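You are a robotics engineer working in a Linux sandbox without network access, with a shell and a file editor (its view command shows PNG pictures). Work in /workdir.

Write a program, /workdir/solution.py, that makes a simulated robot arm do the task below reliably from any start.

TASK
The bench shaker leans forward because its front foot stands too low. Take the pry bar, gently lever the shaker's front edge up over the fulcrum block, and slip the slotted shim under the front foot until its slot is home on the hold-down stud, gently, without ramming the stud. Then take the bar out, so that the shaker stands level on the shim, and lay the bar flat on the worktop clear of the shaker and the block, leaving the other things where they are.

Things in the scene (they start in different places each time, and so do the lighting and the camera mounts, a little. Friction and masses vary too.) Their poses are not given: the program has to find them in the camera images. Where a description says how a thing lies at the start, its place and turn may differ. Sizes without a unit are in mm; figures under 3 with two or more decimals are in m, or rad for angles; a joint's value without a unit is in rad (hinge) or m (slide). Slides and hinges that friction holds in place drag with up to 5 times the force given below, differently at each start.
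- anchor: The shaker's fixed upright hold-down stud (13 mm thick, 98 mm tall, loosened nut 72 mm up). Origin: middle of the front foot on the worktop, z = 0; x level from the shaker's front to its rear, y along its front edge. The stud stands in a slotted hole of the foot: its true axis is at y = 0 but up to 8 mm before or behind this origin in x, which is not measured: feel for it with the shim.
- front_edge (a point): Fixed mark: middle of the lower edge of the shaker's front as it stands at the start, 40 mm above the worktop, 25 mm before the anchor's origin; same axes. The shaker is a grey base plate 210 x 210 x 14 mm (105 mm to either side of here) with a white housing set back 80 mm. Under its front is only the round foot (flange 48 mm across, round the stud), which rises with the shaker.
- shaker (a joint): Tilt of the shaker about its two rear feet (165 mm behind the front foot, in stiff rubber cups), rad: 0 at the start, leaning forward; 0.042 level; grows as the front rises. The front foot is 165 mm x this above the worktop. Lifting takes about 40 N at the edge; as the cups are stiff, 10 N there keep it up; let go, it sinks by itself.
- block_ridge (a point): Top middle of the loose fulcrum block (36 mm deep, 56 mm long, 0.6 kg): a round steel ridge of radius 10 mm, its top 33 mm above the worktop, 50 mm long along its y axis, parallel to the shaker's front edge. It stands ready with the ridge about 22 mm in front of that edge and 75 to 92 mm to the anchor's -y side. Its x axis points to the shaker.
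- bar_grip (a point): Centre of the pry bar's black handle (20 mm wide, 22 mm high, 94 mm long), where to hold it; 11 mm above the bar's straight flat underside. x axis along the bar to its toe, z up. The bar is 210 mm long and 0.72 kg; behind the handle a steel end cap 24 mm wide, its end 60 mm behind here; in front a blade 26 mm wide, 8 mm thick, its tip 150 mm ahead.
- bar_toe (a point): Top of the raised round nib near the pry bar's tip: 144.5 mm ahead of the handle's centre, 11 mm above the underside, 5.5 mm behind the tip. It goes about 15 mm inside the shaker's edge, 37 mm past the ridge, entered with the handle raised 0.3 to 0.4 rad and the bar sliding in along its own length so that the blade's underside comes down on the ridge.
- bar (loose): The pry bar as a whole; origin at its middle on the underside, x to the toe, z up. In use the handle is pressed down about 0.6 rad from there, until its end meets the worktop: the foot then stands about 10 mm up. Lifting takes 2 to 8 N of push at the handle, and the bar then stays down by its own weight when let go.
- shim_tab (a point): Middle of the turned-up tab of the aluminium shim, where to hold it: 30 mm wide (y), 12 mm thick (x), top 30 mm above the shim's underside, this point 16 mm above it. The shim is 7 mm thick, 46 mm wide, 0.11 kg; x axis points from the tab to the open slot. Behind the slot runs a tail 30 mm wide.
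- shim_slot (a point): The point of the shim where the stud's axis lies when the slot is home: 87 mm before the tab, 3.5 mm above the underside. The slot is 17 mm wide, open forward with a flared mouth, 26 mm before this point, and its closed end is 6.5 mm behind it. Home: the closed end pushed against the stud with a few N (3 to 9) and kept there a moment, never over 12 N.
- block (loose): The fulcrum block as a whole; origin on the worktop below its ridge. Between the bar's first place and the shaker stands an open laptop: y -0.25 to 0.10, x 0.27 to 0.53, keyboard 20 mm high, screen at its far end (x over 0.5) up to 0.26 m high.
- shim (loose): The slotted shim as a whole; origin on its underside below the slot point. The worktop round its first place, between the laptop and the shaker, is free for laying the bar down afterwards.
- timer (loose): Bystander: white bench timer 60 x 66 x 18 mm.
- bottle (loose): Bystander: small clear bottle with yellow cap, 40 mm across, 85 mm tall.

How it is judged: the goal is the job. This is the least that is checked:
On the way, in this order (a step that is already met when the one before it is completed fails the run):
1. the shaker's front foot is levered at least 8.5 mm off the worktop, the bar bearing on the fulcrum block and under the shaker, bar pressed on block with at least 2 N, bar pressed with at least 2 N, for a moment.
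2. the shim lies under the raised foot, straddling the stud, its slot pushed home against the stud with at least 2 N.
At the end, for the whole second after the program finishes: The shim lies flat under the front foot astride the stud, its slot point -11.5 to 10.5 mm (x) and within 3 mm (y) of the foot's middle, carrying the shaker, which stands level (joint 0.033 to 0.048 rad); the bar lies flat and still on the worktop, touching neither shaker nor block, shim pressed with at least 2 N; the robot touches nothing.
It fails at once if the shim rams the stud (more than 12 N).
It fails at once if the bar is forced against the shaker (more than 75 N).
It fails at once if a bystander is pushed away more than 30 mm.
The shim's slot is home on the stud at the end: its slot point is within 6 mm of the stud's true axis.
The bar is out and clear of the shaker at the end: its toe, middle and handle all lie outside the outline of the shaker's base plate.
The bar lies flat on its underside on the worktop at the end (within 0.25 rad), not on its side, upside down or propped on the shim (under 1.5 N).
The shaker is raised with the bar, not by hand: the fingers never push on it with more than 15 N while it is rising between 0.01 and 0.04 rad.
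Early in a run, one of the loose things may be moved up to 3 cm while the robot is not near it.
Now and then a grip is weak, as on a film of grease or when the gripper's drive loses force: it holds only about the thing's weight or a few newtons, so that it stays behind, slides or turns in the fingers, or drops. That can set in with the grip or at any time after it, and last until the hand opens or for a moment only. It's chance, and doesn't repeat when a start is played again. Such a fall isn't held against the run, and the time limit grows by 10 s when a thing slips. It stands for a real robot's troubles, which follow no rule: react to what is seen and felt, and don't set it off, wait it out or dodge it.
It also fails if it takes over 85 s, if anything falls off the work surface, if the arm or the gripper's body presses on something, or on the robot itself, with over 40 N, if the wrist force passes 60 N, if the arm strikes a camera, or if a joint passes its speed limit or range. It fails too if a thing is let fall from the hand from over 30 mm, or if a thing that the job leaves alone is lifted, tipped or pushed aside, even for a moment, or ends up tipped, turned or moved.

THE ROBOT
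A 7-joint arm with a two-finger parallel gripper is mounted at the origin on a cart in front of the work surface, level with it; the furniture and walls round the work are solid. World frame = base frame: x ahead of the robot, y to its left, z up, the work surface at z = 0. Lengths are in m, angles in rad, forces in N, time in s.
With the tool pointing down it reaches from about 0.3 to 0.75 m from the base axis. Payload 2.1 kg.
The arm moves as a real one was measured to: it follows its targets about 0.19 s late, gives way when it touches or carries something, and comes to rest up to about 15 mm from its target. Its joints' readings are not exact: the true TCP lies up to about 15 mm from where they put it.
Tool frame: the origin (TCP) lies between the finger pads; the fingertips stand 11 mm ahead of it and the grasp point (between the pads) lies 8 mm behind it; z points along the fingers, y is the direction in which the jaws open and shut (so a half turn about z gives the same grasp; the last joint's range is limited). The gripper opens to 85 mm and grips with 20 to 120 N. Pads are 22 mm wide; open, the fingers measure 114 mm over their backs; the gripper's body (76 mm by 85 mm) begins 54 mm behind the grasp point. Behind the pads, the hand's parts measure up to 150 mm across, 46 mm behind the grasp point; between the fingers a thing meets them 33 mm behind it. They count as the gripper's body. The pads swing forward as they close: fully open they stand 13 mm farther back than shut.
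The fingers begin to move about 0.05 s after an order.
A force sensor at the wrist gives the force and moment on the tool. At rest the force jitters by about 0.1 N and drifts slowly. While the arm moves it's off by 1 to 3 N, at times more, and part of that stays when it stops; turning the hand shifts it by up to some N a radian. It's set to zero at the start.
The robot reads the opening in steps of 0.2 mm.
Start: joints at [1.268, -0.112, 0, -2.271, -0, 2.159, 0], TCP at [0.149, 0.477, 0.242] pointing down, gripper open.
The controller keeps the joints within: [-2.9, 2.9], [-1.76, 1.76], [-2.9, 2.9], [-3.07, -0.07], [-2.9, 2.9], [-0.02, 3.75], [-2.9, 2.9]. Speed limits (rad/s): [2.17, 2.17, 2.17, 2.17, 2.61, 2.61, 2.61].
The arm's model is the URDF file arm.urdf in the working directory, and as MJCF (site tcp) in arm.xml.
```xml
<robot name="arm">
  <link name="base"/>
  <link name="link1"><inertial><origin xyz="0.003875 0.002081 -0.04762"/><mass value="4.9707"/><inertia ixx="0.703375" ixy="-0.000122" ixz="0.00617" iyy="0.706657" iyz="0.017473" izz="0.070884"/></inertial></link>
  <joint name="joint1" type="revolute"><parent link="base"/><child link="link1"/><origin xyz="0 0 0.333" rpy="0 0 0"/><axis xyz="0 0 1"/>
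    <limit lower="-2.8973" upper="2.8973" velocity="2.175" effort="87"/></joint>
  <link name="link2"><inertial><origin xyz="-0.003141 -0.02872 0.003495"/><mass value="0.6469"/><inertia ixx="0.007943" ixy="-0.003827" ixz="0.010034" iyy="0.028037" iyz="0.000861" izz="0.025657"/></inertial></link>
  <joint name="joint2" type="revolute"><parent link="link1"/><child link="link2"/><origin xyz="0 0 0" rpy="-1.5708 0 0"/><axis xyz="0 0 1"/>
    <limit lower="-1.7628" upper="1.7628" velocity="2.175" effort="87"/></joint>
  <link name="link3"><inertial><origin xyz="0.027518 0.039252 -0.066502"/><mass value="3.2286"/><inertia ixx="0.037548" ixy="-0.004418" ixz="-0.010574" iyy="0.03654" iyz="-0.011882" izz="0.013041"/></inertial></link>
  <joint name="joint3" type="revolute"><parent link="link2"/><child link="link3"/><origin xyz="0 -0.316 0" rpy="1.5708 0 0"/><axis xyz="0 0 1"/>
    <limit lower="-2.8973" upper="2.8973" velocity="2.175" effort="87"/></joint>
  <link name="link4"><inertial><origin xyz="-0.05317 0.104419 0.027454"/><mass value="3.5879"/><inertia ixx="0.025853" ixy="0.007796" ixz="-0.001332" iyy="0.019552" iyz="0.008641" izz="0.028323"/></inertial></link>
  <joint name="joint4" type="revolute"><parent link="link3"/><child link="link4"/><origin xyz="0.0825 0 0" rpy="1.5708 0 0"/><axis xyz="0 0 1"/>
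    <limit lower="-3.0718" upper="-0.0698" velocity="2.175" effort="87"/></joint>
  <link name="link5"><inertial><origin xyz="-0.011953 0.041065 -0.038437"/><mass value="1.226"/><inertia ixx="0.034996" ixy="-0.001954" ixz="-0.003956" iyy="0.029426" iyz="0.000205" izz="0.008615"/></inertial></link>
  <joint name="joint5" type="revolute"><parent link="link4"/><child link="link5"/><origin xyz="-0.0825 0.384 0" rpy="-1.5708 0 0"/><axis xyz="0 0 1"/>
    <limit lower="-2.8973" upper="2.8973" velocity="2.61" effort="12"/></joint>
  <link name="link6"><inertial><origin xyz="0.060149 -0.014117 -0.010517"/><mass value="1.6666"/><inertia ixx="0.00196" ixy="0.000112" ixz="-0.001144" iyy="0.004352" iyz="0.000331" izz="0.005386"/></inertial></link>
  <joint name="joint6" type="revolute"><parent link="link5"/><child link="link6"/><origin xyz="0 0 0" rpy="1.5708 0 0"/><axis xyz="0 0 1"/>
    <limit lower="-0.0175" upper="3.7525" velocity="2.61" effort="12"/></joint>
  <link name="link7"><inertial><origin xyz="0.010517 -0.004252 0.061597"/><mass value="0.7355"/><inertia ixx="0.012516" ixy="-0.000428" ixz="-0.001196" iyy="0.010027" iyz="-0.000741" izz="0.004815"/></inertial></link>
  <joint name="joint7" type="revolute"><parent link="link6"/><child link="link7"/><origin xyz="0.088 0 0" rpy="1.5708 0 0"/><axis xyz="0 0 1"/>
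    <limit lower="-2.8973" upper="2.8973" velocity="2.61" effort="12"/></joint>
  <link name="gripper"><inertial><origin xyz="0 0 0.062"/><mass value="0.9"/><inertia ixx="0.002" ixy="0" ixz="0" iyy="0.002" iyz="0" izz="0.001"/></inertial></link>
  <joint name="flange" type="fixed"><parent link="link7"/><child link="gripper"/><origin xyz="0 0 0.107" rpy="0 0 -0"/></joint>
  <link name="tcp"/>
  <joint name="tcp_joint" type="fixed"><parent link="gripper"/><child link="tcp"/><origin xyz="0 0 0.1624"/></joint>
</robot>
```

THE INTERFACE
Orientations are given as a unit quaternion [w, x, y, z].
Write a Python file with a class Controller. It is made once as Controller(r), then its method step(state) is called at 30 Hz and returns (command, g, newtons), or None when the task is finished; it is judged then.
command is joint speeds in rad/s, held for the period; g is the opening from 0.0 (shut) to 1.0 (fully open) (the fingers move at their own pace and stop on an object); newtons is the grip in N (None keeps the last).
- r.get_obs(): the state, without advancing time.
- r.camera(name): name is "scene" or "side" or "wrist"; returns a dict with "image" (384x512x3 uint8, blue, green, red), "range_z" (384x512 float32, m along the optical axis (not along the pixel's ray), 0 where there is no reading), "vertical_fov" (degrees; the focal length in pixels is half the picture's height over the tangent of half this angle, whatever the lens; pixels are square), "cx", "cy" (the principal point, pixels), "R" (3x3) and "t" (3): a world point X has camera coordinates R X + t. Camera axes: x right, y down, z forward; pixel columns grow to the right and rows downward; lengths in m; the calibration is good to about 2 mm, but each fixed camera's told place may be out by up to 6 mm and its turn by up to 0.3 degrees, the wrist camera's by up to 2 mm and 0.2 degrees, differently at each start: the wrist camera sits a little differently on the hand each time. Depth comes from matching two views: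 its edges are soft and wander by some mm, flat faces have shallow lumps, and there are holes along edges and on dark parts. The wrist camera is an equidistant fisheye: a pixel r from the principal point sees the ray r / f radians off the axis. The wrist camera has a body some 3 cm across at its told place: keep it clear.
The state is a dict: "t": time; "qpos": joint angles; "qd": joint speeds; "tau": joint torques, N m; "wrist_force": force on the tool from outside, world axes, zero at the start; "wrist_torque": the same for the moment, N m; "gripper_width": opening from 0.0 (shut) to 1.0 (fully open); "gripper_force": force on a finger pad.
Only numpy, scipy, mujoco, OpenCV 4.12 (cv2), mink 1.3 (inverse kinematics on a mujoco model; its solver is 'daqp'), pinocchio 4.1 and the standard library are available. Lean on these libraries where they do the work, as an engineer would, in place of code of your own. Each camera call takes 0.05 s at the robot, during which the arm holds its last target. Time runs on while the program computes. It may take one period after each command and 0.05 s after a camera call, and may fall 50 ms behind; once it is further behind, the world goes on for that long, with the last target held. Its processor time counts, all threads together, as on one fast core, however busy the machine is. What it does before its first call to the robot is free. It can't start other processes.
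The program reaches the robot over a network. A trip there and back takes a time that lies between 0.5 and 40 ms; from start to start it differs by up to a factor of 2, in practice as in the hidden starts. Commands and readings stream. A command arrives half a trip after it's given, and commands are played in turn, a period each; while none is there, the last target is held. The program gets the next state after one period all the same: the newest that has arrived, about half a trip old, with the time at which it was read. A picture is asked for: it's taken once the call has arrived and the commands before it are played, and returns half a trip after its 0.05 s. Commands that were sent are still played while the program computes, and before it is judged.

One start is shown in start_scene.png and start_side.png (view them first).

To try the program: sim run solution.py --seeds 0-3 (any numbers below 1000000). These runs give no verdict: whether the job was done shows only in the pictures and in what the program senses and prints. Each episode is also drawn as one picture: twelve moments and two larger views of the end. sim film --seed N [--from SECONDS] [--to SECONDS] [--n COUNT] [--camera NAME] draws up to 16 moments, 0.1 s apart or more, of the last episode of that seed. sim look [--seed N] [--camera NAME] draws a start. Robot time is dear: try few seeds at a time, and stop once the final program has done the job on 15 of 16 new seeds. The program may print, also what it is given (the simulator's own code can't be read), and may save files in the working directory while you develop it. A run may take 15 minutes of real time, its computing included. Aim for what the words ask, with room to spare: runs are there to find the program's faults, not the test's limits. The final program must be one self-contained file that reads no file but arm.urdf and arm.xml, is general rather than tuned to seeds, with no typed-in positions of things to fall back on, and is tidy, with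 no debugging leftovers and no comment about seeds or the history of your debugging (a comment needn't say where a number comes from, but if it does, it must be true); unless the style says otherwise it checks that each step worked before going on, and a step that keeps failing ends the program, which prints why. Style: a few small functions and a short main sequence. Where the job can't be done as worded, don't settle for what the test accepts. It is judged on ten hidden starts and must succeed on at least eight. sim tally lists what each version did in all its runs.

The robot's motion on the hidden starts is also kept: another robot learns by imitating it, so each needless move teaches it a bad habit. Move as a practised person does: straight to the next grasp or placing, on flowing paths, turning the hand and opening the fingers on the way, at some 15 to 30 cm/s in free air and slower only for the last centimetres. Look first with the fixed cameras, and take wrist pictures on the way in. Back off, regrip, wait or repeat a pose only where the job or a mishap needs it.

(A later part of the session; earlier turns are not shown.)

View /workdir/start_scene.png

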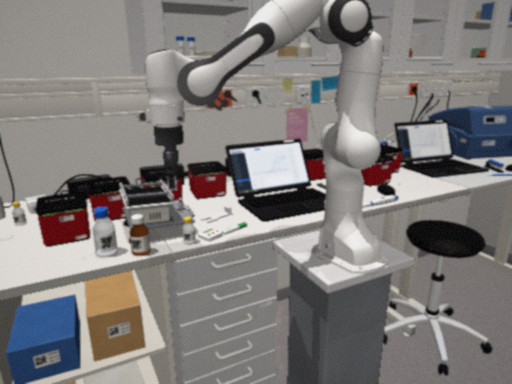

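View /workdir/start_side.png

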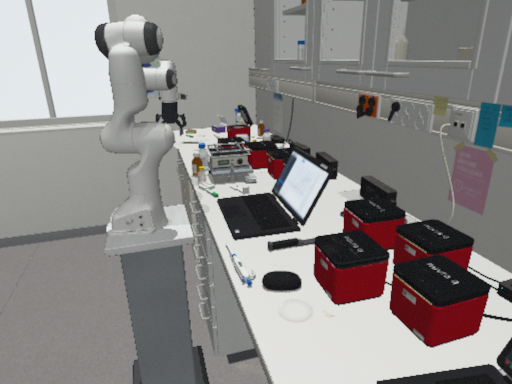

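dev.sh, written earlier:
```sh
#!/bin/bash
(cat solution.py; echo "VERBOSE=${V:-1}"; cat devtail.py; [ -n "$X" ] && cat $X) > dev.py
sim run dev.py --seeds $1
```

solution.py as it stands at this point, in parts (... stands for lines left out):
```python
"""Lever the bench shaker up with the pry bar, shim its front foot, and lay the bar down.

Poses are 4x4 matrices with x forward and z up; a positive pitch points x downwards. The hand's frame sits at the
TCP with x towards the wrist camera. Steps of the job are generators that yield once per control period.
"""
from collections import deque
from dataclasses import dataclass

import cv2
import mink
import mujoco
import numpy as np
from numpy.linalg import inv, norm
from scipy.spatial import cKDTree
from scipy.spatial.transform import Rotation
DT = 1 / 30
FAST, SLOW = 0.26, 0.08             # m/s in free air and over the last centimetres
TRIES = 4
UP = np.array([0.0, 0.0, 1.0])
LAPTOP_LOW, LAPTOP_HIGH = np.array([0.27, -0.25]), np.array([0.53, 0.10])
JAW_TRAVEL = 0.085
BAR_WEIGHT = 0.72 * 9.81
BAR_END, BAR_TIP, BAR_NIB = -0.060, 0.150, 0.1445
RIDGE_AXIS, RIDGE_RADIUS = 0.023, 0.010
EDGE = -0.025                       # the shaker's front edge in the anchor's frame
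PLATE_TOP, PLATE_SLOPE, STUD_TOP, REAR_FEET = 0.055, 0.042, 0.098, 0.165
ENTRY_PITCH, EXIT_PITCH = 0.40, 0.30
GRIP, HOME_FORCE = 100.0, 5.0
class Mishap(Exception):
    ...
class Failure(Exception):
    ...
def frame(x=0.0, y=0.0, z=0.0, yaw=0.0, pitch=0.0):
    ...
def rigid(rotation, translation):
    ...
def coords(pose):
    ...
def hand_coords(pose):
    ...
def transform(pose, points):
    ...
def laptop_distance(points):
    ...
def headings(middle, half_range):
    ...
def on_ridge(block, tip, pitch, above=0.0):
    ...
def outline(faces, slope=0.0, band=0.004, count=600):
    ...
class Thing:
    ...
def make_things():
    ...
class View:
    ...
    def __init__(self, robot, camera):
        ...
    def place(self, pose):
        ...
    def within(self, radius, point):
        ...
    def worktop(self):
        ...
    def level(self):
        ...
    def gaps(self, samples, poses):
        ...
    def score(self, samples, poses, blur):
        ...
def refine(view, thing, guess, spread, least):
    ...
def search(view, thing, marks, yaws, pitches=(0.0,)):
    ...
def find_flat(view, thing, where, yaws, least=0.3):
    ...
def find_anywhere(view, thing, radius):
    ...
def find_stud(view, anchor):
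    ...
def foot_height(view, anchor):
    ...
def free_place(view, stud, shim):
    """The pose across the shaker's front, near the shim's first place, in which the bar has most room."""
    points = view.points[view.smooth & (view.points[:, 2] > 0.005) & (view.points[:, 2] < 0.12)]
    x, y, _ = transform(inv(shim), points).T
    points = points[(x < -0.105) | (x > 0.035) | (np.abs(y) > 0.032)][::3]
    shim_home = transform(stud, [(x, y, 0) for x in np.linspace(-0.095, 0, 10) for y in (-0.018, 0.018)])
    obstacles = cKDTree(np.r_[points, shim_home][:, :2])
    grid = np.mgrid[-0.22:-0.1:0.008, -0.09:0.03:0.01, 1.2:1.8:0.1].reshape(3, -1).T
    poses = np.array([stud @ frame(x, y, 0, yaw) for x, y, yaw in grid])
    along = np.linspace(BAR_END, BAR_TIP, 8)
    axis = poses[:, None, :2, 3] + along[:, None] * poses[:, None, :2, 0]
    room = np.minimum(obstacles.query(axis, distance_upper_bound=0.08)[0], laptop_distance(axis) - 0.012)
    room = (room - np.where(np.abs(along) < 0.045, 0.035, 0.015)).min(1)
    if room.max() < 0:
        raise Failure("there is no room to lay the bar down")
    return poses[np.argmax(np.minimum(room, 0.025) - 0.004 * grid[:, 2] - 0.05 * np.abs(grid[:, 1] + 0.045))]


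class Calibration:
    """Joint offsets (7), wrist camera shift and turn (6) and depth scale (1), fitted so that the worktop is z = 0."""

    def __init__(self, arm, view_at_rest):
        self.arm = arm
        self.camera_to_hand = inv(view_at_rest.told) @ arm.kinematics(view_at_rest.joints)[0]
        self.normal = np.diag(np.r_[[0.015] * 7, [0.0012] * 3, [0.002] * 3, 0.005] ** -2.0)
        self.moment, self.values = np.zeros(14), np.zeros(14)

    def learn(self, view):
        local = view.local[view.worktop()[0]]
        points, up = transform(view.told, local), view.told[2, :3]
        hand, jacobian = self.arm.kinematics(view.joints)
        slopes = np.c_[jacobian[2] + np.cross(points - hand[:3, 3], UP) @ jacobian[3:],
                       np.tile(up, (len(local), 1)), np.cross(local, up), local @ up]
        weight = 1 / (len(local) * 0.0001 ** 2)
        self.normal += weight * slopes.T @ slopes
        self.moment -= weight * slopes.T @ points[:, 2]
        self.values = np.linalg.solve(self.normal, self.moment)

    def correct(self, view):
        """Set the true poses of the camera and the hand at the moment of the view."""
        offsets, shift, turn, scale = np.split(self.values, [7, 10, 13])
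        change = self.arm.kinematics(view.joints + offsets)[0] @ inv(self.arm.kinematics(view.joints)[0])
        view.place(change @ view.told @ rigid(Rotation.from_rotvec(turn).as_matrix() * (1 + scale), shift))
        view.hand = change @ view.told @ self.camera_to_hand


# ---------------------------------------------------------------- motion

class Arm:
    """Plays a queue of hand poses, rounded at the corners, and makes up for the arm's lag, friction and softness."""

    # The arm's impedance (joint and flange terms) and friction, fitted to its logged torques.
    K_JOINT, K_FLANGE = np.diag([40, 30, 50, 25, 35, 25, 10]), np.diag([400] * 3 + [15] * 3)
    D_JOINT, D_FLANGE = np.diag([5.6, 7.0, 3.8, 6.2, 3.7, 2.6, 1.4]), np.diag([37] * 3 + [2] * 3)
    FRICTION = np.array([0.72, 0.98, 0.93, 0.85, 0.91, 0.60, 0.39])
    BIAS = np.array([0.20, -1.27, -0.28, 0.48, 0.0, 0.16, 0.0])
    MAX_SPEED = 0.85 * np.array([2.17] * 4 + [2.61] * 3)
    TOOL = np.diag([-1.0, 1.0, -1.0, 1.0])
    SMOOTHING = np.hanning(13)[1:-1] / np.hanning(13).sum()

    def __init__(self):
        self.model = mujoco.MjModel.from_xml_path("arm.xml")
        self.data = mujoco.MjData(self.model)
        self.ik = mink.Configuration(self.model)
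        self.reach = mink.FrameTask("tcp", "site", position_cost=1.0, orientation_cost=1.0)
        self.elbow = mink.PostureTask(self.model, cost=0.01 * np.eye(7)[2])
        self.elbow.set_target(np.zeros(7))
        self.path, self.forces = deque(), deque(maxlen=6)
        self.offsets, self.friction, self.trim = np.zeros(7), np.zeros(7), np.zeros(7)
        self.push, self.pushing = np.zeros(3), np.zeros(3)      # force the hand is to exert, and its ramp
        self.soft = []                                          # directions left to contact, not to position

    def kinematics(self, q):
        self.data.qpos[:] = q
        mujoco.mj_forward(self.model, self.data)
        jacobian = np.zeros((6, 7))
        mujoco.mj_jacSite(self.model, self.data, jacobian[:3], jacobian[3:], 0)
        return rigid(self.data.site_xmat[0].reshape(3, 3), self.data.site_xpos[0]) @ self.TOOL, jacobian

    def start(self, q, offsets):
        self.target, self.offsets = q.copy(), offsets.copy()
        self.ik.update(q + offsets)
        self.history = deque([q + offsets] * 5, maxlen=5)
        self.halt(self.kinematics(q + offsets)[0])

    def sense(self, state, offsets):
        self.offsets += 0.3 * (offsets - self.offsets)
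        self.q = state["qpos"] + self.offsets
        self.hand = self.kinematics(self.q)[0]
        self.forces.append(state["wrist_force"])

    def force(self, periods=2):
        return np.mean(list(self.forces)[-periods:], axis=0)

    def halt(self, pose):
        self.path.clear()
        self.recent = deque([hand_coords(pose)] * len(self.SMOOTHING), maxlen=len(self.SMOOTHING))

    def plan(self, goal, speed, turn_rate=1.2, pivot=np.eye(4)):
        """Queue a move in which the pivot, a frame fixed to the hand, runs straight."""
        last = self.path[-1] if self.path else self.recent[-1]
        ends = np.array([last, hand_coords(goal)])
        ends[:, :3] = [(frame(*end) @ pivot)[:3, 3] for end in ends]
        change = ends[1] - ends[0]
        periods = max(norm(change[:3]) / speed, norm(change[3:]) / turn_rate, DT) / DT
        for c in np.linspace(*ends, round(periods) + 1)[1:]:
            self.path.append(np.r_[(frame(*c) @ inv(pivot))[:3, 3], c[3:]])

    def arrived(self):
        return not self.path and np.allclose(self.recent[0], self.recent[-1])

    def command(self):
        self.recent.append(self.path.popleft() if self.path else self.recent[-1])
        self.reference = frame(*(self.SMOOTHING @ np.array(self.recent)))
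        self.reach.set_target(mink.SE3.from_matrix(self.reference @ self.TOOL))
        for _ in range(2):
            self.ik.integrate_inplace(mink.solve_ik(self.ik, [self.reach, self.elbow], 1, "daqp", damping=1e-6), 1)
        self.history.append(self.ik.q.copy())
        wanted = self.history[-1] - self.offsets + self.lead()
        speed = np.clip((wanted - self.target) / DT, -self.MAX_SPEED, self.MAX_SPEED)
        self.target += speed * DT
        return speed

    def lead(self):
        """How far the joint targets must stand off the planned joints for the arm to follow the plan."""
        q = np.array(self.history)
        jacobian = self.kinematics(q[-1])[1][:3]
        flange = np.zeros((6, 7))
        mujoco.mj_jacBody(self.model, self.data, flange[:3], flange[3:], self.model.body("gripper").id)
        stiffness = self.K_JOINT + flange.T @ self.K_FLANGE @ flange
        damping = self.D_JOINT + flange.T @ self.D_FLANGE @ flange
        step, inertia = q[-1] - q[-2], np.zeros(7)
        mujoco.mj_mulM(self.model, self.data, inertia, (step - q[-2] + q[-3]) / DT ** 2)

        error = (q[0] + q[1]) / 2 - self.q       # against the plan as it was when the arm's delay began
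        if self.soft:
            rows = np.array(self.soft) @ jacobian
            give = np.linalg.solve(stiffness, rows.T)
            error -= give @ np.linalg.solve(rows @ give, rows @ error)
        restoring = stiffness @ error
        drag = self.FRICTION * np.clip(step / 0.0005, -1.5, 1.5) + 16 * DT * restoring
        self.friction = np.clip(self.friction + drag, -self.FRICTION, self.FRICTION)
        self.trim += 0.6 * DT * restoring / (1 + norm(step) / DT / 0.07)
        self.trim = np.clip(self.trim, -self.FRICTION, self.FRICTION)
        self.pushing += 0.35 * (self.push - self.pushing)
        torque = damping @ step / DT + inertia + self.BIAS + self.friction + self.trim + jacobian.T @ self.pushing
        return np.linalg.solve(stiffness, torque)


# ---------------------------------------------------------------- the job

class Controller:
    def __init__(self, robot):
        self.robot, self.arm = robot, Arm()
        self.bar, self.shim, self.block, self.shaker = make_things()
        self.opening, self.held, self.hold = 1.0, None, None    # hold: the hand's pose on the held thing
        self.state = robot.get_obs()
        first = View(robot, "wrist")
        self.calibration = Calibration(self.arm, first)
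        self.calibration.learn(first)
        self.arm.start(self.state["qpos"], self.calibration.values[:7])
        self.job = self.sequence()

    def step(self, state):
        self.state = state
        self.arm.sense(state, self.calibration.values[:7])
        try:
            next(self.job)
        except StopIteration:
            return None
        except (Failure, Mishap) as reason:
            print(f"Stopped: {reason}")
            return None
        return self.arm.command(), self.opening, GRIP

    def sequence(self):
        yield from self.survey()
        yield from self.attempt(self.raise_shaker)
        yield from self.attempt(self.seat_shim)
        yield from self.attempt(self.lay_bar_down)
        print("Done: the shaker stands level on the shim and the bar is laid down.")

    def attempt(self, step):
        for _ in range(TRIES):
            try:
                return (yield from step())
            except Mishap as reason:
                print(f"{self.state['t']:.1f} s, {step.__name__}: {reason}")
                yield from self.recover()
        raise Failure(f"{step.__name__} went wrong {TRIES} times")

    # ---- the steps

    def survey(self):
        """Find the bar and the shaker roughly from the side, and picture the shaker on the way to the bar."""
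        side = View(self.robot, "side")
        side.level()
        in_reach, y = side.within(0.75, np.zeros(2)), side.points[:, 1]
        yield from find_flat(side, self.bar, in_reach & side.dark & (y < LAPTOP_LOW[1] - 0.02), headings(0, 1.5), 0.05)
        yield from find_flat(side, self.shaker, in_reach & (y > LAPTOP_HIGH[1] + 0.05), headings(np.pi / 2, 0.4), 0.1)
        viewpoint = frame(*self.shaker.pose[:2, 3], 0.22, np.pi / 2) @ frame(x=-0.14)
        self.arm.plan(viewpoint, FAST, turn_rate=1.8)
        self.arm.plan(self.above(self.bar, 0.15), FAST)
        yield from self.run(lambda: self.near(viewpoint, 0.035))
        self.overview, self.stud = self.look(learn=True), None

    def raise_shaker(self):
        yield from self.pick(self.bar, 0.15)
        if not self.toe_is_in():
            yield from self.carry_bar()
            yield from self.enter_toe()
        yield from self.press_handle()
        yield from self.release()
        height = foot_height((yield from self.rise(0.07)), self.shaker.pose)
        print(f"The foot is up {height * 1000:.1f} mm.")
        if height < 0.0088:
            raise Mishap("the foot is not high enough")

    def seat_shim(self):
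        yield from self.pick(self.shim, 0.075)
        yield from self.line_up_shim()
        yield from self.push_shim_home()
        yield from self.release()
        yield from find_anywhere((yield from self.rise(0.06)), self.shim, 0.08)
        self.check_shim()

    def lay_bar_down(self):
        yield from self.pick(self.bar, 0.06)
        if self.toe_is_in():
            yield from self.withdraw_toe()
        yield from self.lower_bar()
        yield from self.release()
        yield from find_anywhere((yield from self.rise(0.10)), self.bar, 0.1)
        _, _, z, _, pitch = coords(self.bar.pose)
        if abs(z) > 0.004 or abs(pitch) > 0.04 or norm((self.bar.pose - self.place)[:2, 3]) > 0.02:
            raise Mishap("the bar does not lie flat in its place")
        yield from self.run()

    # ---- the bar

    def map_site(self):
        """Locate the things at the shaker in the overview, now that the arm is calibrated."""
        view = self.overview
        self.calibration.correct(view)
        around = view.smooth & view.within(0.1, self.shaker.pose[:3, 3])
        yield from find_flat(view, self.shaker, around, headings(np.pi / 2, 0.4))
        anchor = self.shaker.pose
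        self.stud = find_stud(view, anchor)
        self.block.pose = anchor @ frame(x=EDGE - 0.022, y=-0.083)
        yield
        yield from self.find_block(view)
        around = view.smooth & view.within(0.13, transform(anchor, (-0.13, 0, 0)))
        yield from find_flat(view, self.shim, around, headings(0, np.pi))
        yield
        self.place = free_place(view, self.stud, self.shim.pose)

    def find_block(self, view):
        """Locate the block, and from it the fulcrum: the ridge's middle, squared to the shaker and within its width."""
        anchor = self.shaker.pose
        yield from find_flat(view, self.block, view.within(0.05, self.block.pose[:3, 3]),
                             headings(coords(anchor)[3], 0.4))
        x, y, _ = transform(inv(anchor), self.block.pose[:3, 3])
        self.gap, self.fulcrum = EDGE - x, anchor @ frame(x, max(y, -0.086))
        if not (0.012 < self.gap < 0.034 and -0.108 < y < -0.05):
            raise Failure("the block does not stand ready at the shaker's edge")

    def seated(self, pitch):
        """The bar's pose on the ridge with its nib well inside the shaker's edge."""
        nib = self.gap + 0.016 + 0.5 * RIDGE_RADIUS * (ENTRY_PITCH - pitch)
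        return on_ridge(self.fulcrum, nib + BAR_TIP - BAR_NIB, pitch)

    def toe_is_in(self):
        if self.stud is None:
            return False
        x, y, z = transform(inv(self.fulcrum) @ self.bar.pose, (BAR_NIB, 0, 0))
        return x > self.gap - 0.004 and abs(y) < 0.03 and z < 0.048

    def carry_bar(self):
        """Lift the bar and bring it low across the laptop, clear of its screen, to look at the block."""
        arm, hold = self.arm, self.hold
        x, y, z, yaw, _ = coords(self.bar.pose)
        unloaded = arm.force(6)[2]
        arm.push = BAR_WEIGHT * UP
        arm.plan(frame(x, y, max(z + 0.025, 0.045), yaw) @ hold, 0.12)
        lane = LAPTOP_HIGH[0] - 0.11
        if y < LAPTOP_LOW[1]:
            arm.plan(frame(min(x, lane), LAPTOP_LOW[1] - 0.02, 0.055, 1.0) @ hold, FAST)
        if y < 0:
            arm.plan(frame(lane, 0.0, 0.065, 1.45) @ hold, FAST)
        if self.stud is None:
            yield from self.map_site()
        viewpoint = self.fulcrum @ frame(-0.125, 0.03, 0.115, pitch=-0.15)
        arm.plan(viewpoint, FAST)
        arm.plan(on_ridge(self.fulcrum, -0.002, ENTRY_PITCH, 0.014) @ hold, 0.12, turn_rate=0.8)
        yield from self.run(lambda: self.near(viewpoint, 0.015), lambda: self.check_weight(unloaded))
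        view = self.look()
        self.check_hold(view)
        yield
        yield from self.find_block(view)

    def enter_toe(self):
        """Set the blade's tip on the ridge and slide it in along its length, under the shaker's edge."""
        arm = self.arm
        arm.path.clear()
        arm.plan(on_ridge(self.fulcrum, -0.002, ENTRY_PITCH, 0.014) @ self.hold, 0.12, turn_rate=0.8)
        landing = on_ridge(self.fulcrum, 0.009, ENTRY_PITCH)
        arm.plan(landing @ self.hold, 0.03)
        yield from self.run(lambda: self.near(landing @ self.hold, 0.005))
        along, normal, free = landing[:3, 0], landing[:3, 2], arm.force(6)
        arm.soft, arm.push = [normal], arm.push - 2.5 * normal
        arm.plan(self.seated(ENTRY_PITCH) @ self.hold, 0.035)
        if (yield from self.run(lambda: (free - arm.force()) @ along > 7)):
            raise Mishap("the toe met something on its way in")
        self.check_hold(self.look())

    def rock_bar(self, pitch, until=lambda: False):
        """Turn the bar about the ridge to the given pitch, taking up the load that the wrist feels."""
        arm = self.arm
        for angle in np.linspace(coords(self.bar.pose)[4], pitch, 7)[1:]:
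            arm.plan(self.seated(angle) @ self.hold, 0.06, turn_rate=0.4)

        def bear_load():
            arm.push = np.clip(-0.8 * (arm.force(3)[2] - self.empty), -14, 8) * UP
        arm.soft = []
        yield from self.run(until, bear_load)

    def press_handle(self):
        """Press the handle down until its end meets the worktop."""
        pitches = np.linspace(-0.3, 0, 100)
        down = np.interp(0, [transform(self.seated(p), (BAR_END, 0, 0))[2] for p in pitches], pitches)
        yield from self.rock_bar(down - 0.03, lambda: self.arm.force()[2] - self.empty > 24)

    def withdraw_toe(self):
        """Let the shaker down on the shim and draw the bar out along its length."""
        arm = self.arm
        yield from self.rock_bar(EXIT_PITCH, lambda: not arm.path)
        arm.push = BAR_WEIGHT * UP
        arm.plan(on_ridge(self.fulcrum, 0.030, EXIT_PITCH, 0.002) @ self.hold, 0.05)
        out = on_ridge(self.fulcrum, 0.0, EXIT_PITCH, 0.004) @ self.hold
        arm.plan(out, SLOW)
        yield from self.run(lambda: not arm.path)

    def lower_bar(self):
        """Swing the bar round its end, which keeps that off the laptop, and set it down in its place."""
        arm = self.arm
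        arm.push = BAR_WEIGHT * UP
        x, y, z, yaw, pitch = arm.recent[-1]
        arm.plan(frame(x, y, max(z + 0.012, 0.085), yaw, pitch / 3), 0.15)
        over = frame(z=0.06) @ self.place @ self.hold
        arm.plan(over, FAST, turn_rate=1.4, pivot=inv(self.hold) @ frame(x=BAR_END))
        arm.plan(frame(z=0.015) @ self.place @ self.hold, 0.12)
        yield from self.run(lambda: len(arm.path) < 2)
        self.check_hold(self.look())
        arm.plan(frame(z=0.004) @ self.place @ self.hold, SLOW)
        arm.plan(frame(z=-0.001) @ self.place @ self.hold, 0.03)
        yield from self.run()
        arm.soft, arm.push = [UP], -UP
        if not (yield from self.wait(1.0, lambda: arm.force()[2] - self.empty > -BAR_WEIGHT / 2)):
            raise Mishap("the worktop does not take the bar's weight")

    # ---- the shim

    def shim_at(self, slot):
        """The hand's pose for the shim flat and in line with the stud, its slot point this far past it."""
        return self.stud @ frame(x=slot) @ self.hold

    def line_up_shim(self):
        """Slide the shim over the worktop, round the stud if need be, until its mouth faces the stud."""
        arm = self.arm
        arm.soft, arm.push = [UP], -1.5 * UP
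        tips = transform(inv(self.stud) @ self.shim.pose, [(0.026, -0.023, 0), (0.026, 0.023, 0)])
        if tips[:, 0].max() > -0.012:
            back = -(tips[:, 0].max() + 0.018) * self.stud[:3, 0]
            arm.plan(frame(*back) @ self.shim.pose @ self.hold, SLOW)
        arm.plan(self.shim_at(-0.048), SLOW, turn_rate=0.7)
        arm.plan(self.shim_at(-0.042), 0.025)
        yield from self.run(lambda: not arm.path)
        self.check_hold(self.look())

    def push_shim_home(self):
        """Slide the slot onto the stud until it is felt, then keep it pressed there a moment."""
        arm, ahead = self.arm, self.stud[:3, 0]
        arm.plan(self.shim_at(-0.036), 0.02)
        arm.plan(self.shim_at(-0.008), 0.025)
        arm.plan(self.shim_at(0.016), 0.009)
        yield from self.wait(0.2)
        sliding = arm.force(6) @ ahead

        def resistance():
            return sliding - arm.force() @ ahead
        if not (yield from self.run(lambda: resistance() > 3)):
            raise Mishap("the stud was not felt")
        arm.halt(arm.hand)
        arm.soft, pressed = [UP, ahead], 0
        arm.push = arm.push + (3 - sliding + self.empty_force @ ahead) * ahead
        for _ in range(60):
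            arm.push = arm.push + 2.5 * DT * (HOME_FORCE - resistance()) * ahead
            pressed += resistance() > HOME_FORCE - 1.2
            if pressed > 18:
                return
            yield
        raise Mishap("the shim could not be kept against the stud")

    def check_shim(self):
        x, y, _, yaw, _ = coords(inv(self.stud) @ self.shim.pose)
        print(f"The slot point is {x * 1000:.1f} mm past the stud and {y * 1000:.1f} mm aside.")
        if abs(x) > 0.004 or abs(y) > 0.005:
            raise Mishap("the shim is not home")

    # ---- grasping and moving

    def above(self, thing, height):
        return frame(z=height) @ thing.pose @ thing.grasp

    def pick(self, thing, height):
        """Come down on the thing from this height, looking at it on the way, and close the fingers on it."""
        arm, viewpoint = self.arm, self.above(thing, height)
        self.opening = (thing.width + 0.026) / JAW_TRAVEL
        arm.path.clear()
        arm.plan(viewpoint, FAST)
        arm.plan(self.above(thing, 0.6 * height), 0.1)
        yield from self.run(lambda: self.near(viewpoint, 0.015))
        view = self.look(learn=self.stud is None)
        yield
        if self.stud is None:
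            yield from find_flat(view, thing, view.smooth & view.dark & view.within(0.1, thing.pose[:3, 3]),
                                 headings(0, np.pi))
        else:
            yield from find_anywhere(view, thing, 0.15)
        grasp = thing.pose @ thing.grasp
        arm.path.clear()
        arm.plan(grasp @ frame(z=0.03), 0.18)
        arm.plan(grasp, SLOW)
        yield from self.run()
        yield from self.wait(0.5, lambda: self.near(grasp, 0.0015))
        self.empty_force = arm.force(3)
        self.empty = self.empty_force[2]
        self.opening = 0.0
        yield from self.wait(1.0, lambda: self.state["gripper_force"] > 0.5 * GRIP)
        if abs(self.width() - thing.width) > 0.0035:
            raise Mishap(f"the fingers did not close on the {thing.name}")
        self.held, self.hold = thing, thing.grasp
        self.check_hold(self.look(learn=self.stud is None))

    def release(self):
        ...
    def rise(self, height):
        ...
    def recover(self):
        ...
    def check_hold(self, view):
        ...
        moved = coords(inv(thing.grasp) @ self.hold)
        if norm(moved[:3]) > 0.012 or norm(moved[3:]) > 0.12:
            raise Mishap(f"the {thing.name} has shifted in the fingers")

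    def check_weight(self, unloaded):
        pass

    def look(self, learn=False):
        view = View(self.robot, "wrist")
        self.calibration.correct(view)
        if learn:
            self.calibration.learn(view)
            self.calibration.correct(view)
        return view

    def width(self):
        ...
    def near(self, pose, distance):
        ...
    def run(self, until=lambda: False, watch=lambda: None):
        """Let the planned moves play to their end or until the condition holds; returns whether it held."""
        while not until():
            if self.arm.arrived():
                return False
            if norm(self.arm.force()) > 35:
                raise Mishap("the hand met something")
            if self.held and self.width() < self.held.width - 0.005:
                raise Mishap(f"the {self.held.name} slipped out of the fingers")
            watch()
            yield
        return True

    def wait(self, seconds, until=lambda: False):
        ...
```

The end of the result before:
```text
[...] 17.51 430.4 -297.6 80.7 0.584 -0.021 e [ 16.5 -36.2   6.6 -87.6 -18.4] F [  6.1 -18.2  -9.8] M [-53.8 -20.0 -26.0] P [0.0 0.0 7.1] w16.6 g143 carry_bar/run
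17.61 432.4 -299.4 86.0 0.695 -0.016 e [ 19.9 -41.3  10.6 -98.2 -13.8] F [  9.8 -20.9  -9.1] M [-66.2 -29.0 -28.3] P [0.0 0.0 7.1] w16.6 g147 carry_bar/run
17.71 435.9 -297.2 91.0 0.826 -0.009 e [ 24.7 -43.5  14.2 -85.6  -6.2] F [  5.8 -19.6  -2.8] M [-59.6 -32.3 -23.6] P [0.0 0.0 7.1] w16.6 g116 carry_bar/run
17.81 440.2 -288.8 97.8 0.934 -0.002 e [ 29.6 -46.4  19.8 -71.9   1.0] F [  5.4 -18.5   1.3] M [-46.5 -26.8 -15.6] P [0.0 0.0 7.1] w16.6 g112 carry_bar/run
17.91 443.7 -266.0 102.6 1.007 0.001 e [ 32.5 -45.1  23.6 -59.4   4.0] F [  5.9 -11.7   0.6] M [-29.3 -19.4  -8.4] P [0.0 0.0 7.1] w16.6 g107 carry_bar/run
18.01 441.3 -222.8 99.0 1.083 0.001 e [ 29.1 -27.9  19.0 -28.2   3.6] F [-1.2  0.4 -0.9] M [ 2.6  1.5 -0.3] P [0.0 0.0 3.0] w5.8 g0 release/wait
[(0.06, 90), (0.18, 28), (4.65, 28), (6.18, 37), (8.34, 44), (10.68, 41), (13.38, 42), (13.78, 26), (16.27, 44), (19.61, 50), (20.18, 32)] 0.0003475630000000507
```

```bash
cd /workdir; python - <<'E'
s=open('solution.py').read()
a=s.index("    def raise_shaker(self):");b=s.index("    # ---- the bar")
s=s[:a]+'''    def raise_shaker(self):
        yield from self.pick(self.bar, 0.15 if self.stud is None else 0.09)
        if not self.toe_is_in():
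            yield from self.carry_bar()
            yield from self.enter_toe()
        elif abs(self.past_ridge() - self.depth()) > 0.004:
            yield from self.rock_bar(ENTRY_PITCH)
            yield from self.slide_toe_in()
        yield from self.press_handle()
        yield from self.release()
        height = foot_height((yield from self.rise(0.10)), self.shaker.pose)
        print(f"The foot is up {height * 1000:.1f} mm.")
        if height < 0.0088:
            raise Mishap("the foot is not high enough")

    def seat_shim(self):
        yield from self.pick(self.shim, 0.075)
        yield from self.line_up_shim()
        yield from self.push_shim_home()
        yield from self.release()
        yield from find_anywhere((yield from self.rise(0.08)), self.shim, 0.08)
        x, y, _ = transform(inv(self.stud), self.shim.pose[:3, 3])
        print(f"The slot point is {x * 1000:.1f} mm past the stud and {y * 1000:.1f} mm aside.")
        if abs(x) > 0.004 or abs(y) > 0.005:
            raise Mishap("the shim is not home")

    def lay_bar_down(self):
        yield from self.pick(self.bar, 0.06)
        if self.toe_is_in():
            yield from self.withdraw_toe()
        yield from self.lower_bar()
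        yield from self.release()
        yield from find_anywhere((yield from self.rise(0.11)), self.bar, 0.1)
        _, _, z, _, pitch = coords(self.bar.pose)
        if abs(z) > 0.004 or abs(pitch) > 0.04 or norm((self.bar.pose - self.place)[:2, 3]) > 0.02:
            raise Mishap("the bar does not lie flat in its place")
        yield from self.run()

'''+s[b:]
a=s.index("    def seated(self");b=s.index("    # ---- the shim")
s=s[:a]+'''    def depth(self):
        """How far past the ridge the bar's tip belongs, for its nib to be well inside the shaker's edge."""
        return self.gap + 0.016 + BAR_TIP - BAR_NIB

    def past_ridge(self):
        """How far past the ridge the bar's tip is; negative if the blade does not lie on the ridge."""
        if self.fulcrum is None:
            return -1.0
        x, y, z = transform(inv(self.bar.pose) @ self.fulcrum, (0, 0, RIDGE_AXIS))
        return BAR_TIP - x if abs(y) < 0.025 and abs(z + RIDGE_RADIUS) < 0.006 else -1.0

    def toe_is_in(self):
        return self.past_ridge() > 0 and self.past_ridge() > self.gap + 0.002

    def plan_tip(self, x, y, z, yaw, speed):
        """Queue a move of the level bar in which its tip runs straight to the given place."""
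        tip = inv(self.hold) @ frame(x=BAR_TIP)
        self.arm.plan(frame(x, y, z, yaw) @ inv(tip), speed, pivot=tip)

    def lift_bar(self):
        """Queue the bar's lift, drawing it back first if its tip lies under the shaker. Returns the tip's place."""
        self.arm.push = BAR_WEIGHT * UP
        pose = self.bar.pose
        if self.stud is not None:
            under = transform(inv(self.shaker.pose) @ pose, (BAR_TIP, 0, 0))[0] - (EDGE - 0.012)
            if under > 0:
                pose = frame(*(0.003 * UP - under * self.stud[:3, 0])) @ pose
                self.arm.plan(pose @ self.hold, SLOW)
        x, y, z, yaw, _ = coords(pose @ frame(x=BAR_TIP))
        z = max(0.042, z + 0.015, pose[2, 3] + 0.02)
        self.plan_tip(x, y, z, yaw, 0.12)
        return x, y, z, yaw

    def carry_bar(self):
        """Bring the bar low across the laptop, its tip clear of the screen, and look at the block on arrival."""
        arm, lane = self.arm, LAPTOP_HIGH[0] - 0.065
        x, y, z, yaw = self.lift_bar()
        if y < LAPTOP_HIGH[1]:
            self.plan_tip(min(x, lane), max(y, LAPTOP_LOW[1] - 0.04), max(z, 0.048), max(yaw, 0.8), FAST)
            self.plan_tip(lane, LAPTOP_HIGH[1] + 0.05, 0.055, 1.45, FAST)
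        if self.stud is None:
            yield from self.map_site()
        viewpoint = self.fulcrum @ frame(-0.135, 0.025, 0.10, pitch=-0.2)
        arm.plan(viewpoint, FAST)
        arm.plan(self.before_ridge(), 0.12, turn_rate=0.8)
        yield from self.run(lambda: self.near(viewpoint, 0.16), self.check_grip)
        yield from self.run(lambda: self.near(viewpoint, 0.015))
        view = self.look()
        self.check_hold(view)
        yield
        yield from self.find_block(view)

    def before_ridge(self):
        return on_ridge(self.fulcrum, -0.002, ENTRY_PITCH, 0.014) @ self.hold

    def enter_toe(self):
        """Set the blade's tip on the ridge, handle raised, and slide it in."""
        landing = on_ridge(self.fulcrum, 0.009, ENTRY_PITCH) @ self.hold
        self.arm.path.clear()
        self.arm.plan(self.before_ridge(), 0.12, turn_rate=0.8)
        self.arm.plan(landing, 0.03)
        yield from self.run(lambda: not self.arm.path)
        yield from self.slide_toe_in()

    def slide_toe_in(self):
        """Slide the bar along its length, lightly pressed on the ridge, until its nib is under the shaker."""
        arm, seated = self.arm, on_ridge(self.fulcrum, self.depth(), ENTRY_PITCH)
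        along, normal = seated[:3, 0], seated[:3, 2]
        arm.plan(seated @ self.hold, 0.035)
        yield from self.wait(0.15)
        free = arm.force(4)
        arm.soft, arm.push = [normal], BAR_WEIGHT * UP - 2.5 * normal
        if (yield from self.run(lambda: (free - arm.force()) @ along > 7)):
            raise Mishap("the toe met something on its way in")
        self.check_hold(self.look())
        if abs(self.past_ridge() - self.depth()) > 0.005:
            raise Mishap("the toe is not seated")

    def rocked(self, turn):
        """The bar's pose once turned this much about the ridge, half rolling and half sliding."""
        axis = self.fulcrum @ frame(z=RIDGE_AXIS)
        return axis @ frame(pitch=turn) @ inv(axis) @ self.bar.pose @ frame(x=-0.5 * RIDGE_RADIUS * turn)

    def rock_bar(self, pitch, until=lambda: False, watch=lambda: None):
        """Turn the bar about the ridge to the given pitch, taking up the load that the wrist feels."""
        arm = self.arm
        for turn in np.linspace(0, pitch - coords(self.bar.pose)[4], 7)[1:]:
            arm.plan(self.rocked(turn) @ self.hold, 0.06, turn_rate=0.4)

        def bear_load():
            arm.push = np.clip(-0.8 * self.load()[2], -14, 8) * UP
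            watch()
        arm.soft = []
        yield from self.run(until, bear_load)

    def grounded_pitch(self):
        """The pitch at which the bar, turned about the ridge, has its end on the worktop."""
        turns = np.linspace(-0.8, 0.2, 30)
        heights = [transform(self.rocked(turn), (BAR_END, 0, 0))[2] for turn in turns]
        return coords(self.bar.pose)[4] + np.interp(0, heights, turns)

    def press_handle(self):
        """Press the handle down until its end meets the worktop."""
        yield from self.rock_bar(self.grounded_pitch() - 0.03, lambda: self.load()[2] > 24, self.check_grip)

    def withdraw_toe(self):
        """Let the shaker down on the shim and draw the bar out along its length."""
        arm = self.arm
        raised = self.rocked(EXIT_PITCH - coords(self.bar.pose)[4])
        inside = self.past_ridge()
        yield from self.rock_bar(EXIT_PITCH, lambda: not arm.path, self.check_grip)
        arm.push = BAR_WEIGHT * UP
        arm.plan(raised @ frame(x=-0.008, z=0.002) @ self.hold, 0.05)
        out = raised @ frame(x=-inside, z=0.004)
        arm.plan(out @ self.hold, SLOW)
        yield from self.run(lambda: not arm.path)
        self.bar.pose = out

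    def lower_bar(self):
        """Swing the bar round its end, which keeps that off the laptop, and set it down in its place."""
        arm = self.arm
        if self.bar.pose[2, 3] < 0.05:
            self.lift_bar()
        arm.plan(frame(z=0.058) @ self.place @ self.hold, FAST, 1.4, pivot=inv(self.hold) @ frame(x=BAR_END))
        arm.plan(frame(z=0.015) @ self.place @ self.hold, 0.12)
        yield from self.run(lambda: len(arm.path) < 2)
        self.check_hold(self.look())
        arm.plan(frame(z=0.004) @ self.place @ self.hold, SLOW)
        arm.plan(frame(z=-0.001) @ self.place @ self.hold, 0.03)
        yield from self.run()
        arm.soft, arm.push = [UP], -UP
        if not (yield from self.wait(1.0, lambda: self.load()[2] > -BAR_WEIGHT / 3)):
            raise Mishap("the worktop does not take the bar's weight")

    def rest_bar(self):
        """Put the bar down where it is, on the ridge or on whatever lies below, so that it can be let go."""
        arm = self.arm
        if self.past_ridge() > 0:
            arm.halt(arm.hand)
            pitch = 0.13 if self.toe_is_in() else self.grounded_pitch()
            if pitch < coords(self.bar.pose)[4]:
                yield from self.rock_bar(pitch, lambda: self.load()[2] > 2)
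            return
        x, y, _, yaw, _ = arm.recent[-1]
        arm.plan(frame(x, y, 0, yaw) @ frame(z=self.bar.grasp[2, 3]), 0.07)
        yield from self.wait(0.3)
        yield from self.run(lambda: self.load()[2] > 1)

'''+s[b:]
s=s.replace("(3 - sliding + self.empty_force @ ahead)","(3 + self.unloaded @ ahead - sliding)")
a=s.index("    def check_shim(self");b=s.index("    # ---- grasping")
s=s[:a]+s[b:]
a=s.index("        yield from self.wait(0.5, lambda: self.near(grasp");b=s.index("    def look(self")
s=s[:a]+'''        if not (yield from self.wait(0.4, lambda: self.near(grasp, 0.0025))) and not self.near(grasp, 0.005):
            raise Mishap(f"the hand did not get down to the {thing.name}")
        self.unloaded, self.opening = arm.force(3), 0.0
        yield from self.wait(0.8, lambda: self.state["gripper_force"] > 0.8 * GRIP)
        self.held, self.hold = thing, thing.grasp
        if abs(self.width() - thing.width) > 0.006:
            raise Mishap(f"the fingers did not close on the {thing.name}")
        self.check_grip()
        self.check_hold(self.look(learn=self.stud is None))

    def release(self):
        arm, width = self.arm, max(self.width(), 0.018)
        arm.halt(arm.hand)
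        arm.soft, arm.push, arm.trim, self.held = [], np.zeros(3), np.zeros(7), None
        yield from self.wait(0.15)
        self.opening = min((width + 0.028) / JAW_TRAVEL, 1.0)
        yield from self.wait(0.6, lambda: self.width() > width + 0.010)

    def rise(self, height):
        """Lift the open hand straight to this height, and return the picture taken near the top."""
        top = frame(z=max(height - self.arm.hand[2, 3], 0)) @ self.arm.hand
        self.arm.plan(top, 0.18)
        yield from self.run(lambda: self.near(top, 0.02))
        return self.look()

    def recover(self):
        """Stop, put down what is still in the hand, and lift the open hand clear."""
        arm = self.arm
        arm.path.clear()
        if norm(arm.force()) > 20:
            arm.halt(arm.hand)
            yield from self.wait(0.4)
        if self.held is self.bar:
            with suppress(Mishap):
                yield from self.rest_bar()
        arm.push = np.zeros(3)
        yield from self.wait(0.5, arm.arrived)
        if self.opening == 0:
            yield from self.release()
        yield from self.rise(0.08)

    def check_hold(self, view):
        """Measure how the held thing sits in the fingers."""
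        thing = self.held
        thing.pose = refine(view, thing, view.hand @ inv(self.hold), [0.004, 0.002, 0.003, 0.015, 0.03], 0.2)
        self.hold = inv(thing.pose) @ view.hand
        moved = coords(inv(thing.grasp) @ self.hold)
        if norm(moved[:3]) > 0.014 or norm(moved[3:]) > 0.15:
            raise Mishap(f"the {thing.name} has shifted in the fingers")

    def check_grip(self):
        if self.state["gripper_force"] < 0.3 * GRIP:
            raise Mishap("the grip is weak")

    def check_hand(self):
        """Watch for a collision and for the loss of the held thing, and keep track of where that is."""
        thing = self.held
        if thing and self.width() < thing.width - 0.007:
            self.held, self.arm.push = None, np.zeros(3)
            if thing is self.bar and self.past_ridge() < 0:
                x, y, _, yaw, _ = coords(thing.pose)
                thing.pose = frame(x, y, 0, yaw)
            raise Mishap(f"the {thing.name} slipped out of the fingers")
        if thing:
            thing.pose = self.arm.hand @ inv(self.hold)
        if norm(self.arm.force()) > 32:
            raise Mishap("the hand met something")

    def load(self):
        """The force on the hand, over what it was before the last grasp."""
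        return self.arm.force(3) - self.unloaded

'''+s[b:]
a=s.index("            if norm(self.arm.force()) > 35");b=s.index("            watch()\n            yield\n")
s=s[:a]+"            self.check_hand()\n"+s[b:]
s=s.replace("from dataclasses","from contextlib import suppress\nfrom dataclasses")
s=s.replace("self.overview, self.stud = self.look(learn=True), None","self.overview = self.look(learn=True)")
s=s.replace("        self.state = robot.get_obs()\n","        self.overview = self.stud = self.fulcrum = self.gap = self.place = None\n        self.state, self.unloaded = robot.get_obs(), np.zeros(3)\n")
s=s.replace("self.run(lambda: not arm.path)\n        self.check_hold(self.look())\n\n    def push","self.run(lambda: not arm.path, self.check_grip)\n        self.check_hold(self.look())\n\n    def push")
s=s.replace("self.run(lambda: resistance() > 3))","self.run(lambda: resistance() > 3, self.check_grip))")
open('solution.py','w').write(s)
E
./dev.sh 0
```

```text
seed 0: ran (31.87 s, 0.05 s of it while the program computed)
  peaks (forces smoothed over 0.04 s; joint_speed as a share of its limit): {'wrist_N': 8.64, 'joint_speed': 0.75}
  printed:
      0.20 bar [ 0.4055 -0.4187  0.      0.3145  0.    ] 0.25 
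      0.23 shaker [0.4109 0.3608 0.     1.2658 0.    ] 0.45 
      4.70 bar [ 0.4486 -0.3894  0.      0.3231  0.    ] 0.77 
      6.27 bar [ 0.4507 -0.3904 -0.0006  0.3187 -0.0038] 0.57 [0.0174 0.0006 0.0159 0.0044 0.0028]
      6.36 shaker [0.4169 0.3442 0.     1.5323 0.    ] 0.65 
      6.42 block [0.4905 0.2975 0.     1.5288 0.    ] 0.63 
      6.46 shim [0.3595 0.2607 0.     2.0674 0.    ] 0.87 
      9.69 bar [ 0.4596  0.1378  0.0801  1.5201 -0.1823] 0.55 [0.0179 0.0006 0.0161 0.0072 0.0049]
      9.82 block [0.4917 0.2924 0.     1.5642 0.    ] 0.54 
      12.29 bar [0.4884 0.2016 0.0722 1.5387 0.386 ] 0.46 [0.0165 0.001  0.0161 0.0005 0.013 ]
    The foot is up 9.4 mm.
      15.96 shim [ 0.3585  0.2584 -0.0005  2.0717 -0.0007] 0.87 
      17.09 shim [0.3593 0.259  0.0002 2.073  0.0035] 0.81 [-0.0873 -0.0004  0.0167 -0.0015 -0.0046]
      18.16 shim [ 0.4116  0.3013 -0.      1.5424  0.0006] 0.78 [-0.0873 -0.0006  0.0167 -0.0005 -0.0038]
      23.12 shim [ 0.4161  0.3513 -0.0005  1.5141  0.0018] 0.45 
      23.46 shim [ 0.4158  0.3519  0.0002  1.5181 -0.0085] 0.44 
    The slot point is 1.2 mm past the stud and -0.5 mm aside.
      24.12 bar [ 0.489   0.1925  0.0111  1.5422 -0.2017] 0.61 
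      25.19 bar [ 0.4903  0.1917  0.0108  1.5483 -0.202 ] 0.51 [ 0.0188  0.0009  0.0146 -0.0023  0.0005]
      28.39 bar [0.4892 0.1834 0.0492 2.8406 0.0013] 0.55 [ 0.0181  0.0018  0.0145 -0.0068 -0.0011]
      30.28 bar [ 0.4884  0.1811 -0.0008  2.8184 -0.0037] 0.82 
    Done: the shaker stands level on the shim and the bar is laid down.
    /workdir/d/run_1799225186125.pkl cal [  0.    5.9   2.7 -14.5  25.7   3.3  -1.   -0.2   0.   -0.6  -0.7   1.    0.3   2.1]
    stud [ 0.4153  0.3507  0.      1.5323 -0.    ] gap 0.023917953135233504 place [ 0.4889  0.1837  0.      2.8323 -0.    ]
seed 0 drawn, picture: /workdir/pics/film_9_0.png
1 run
```

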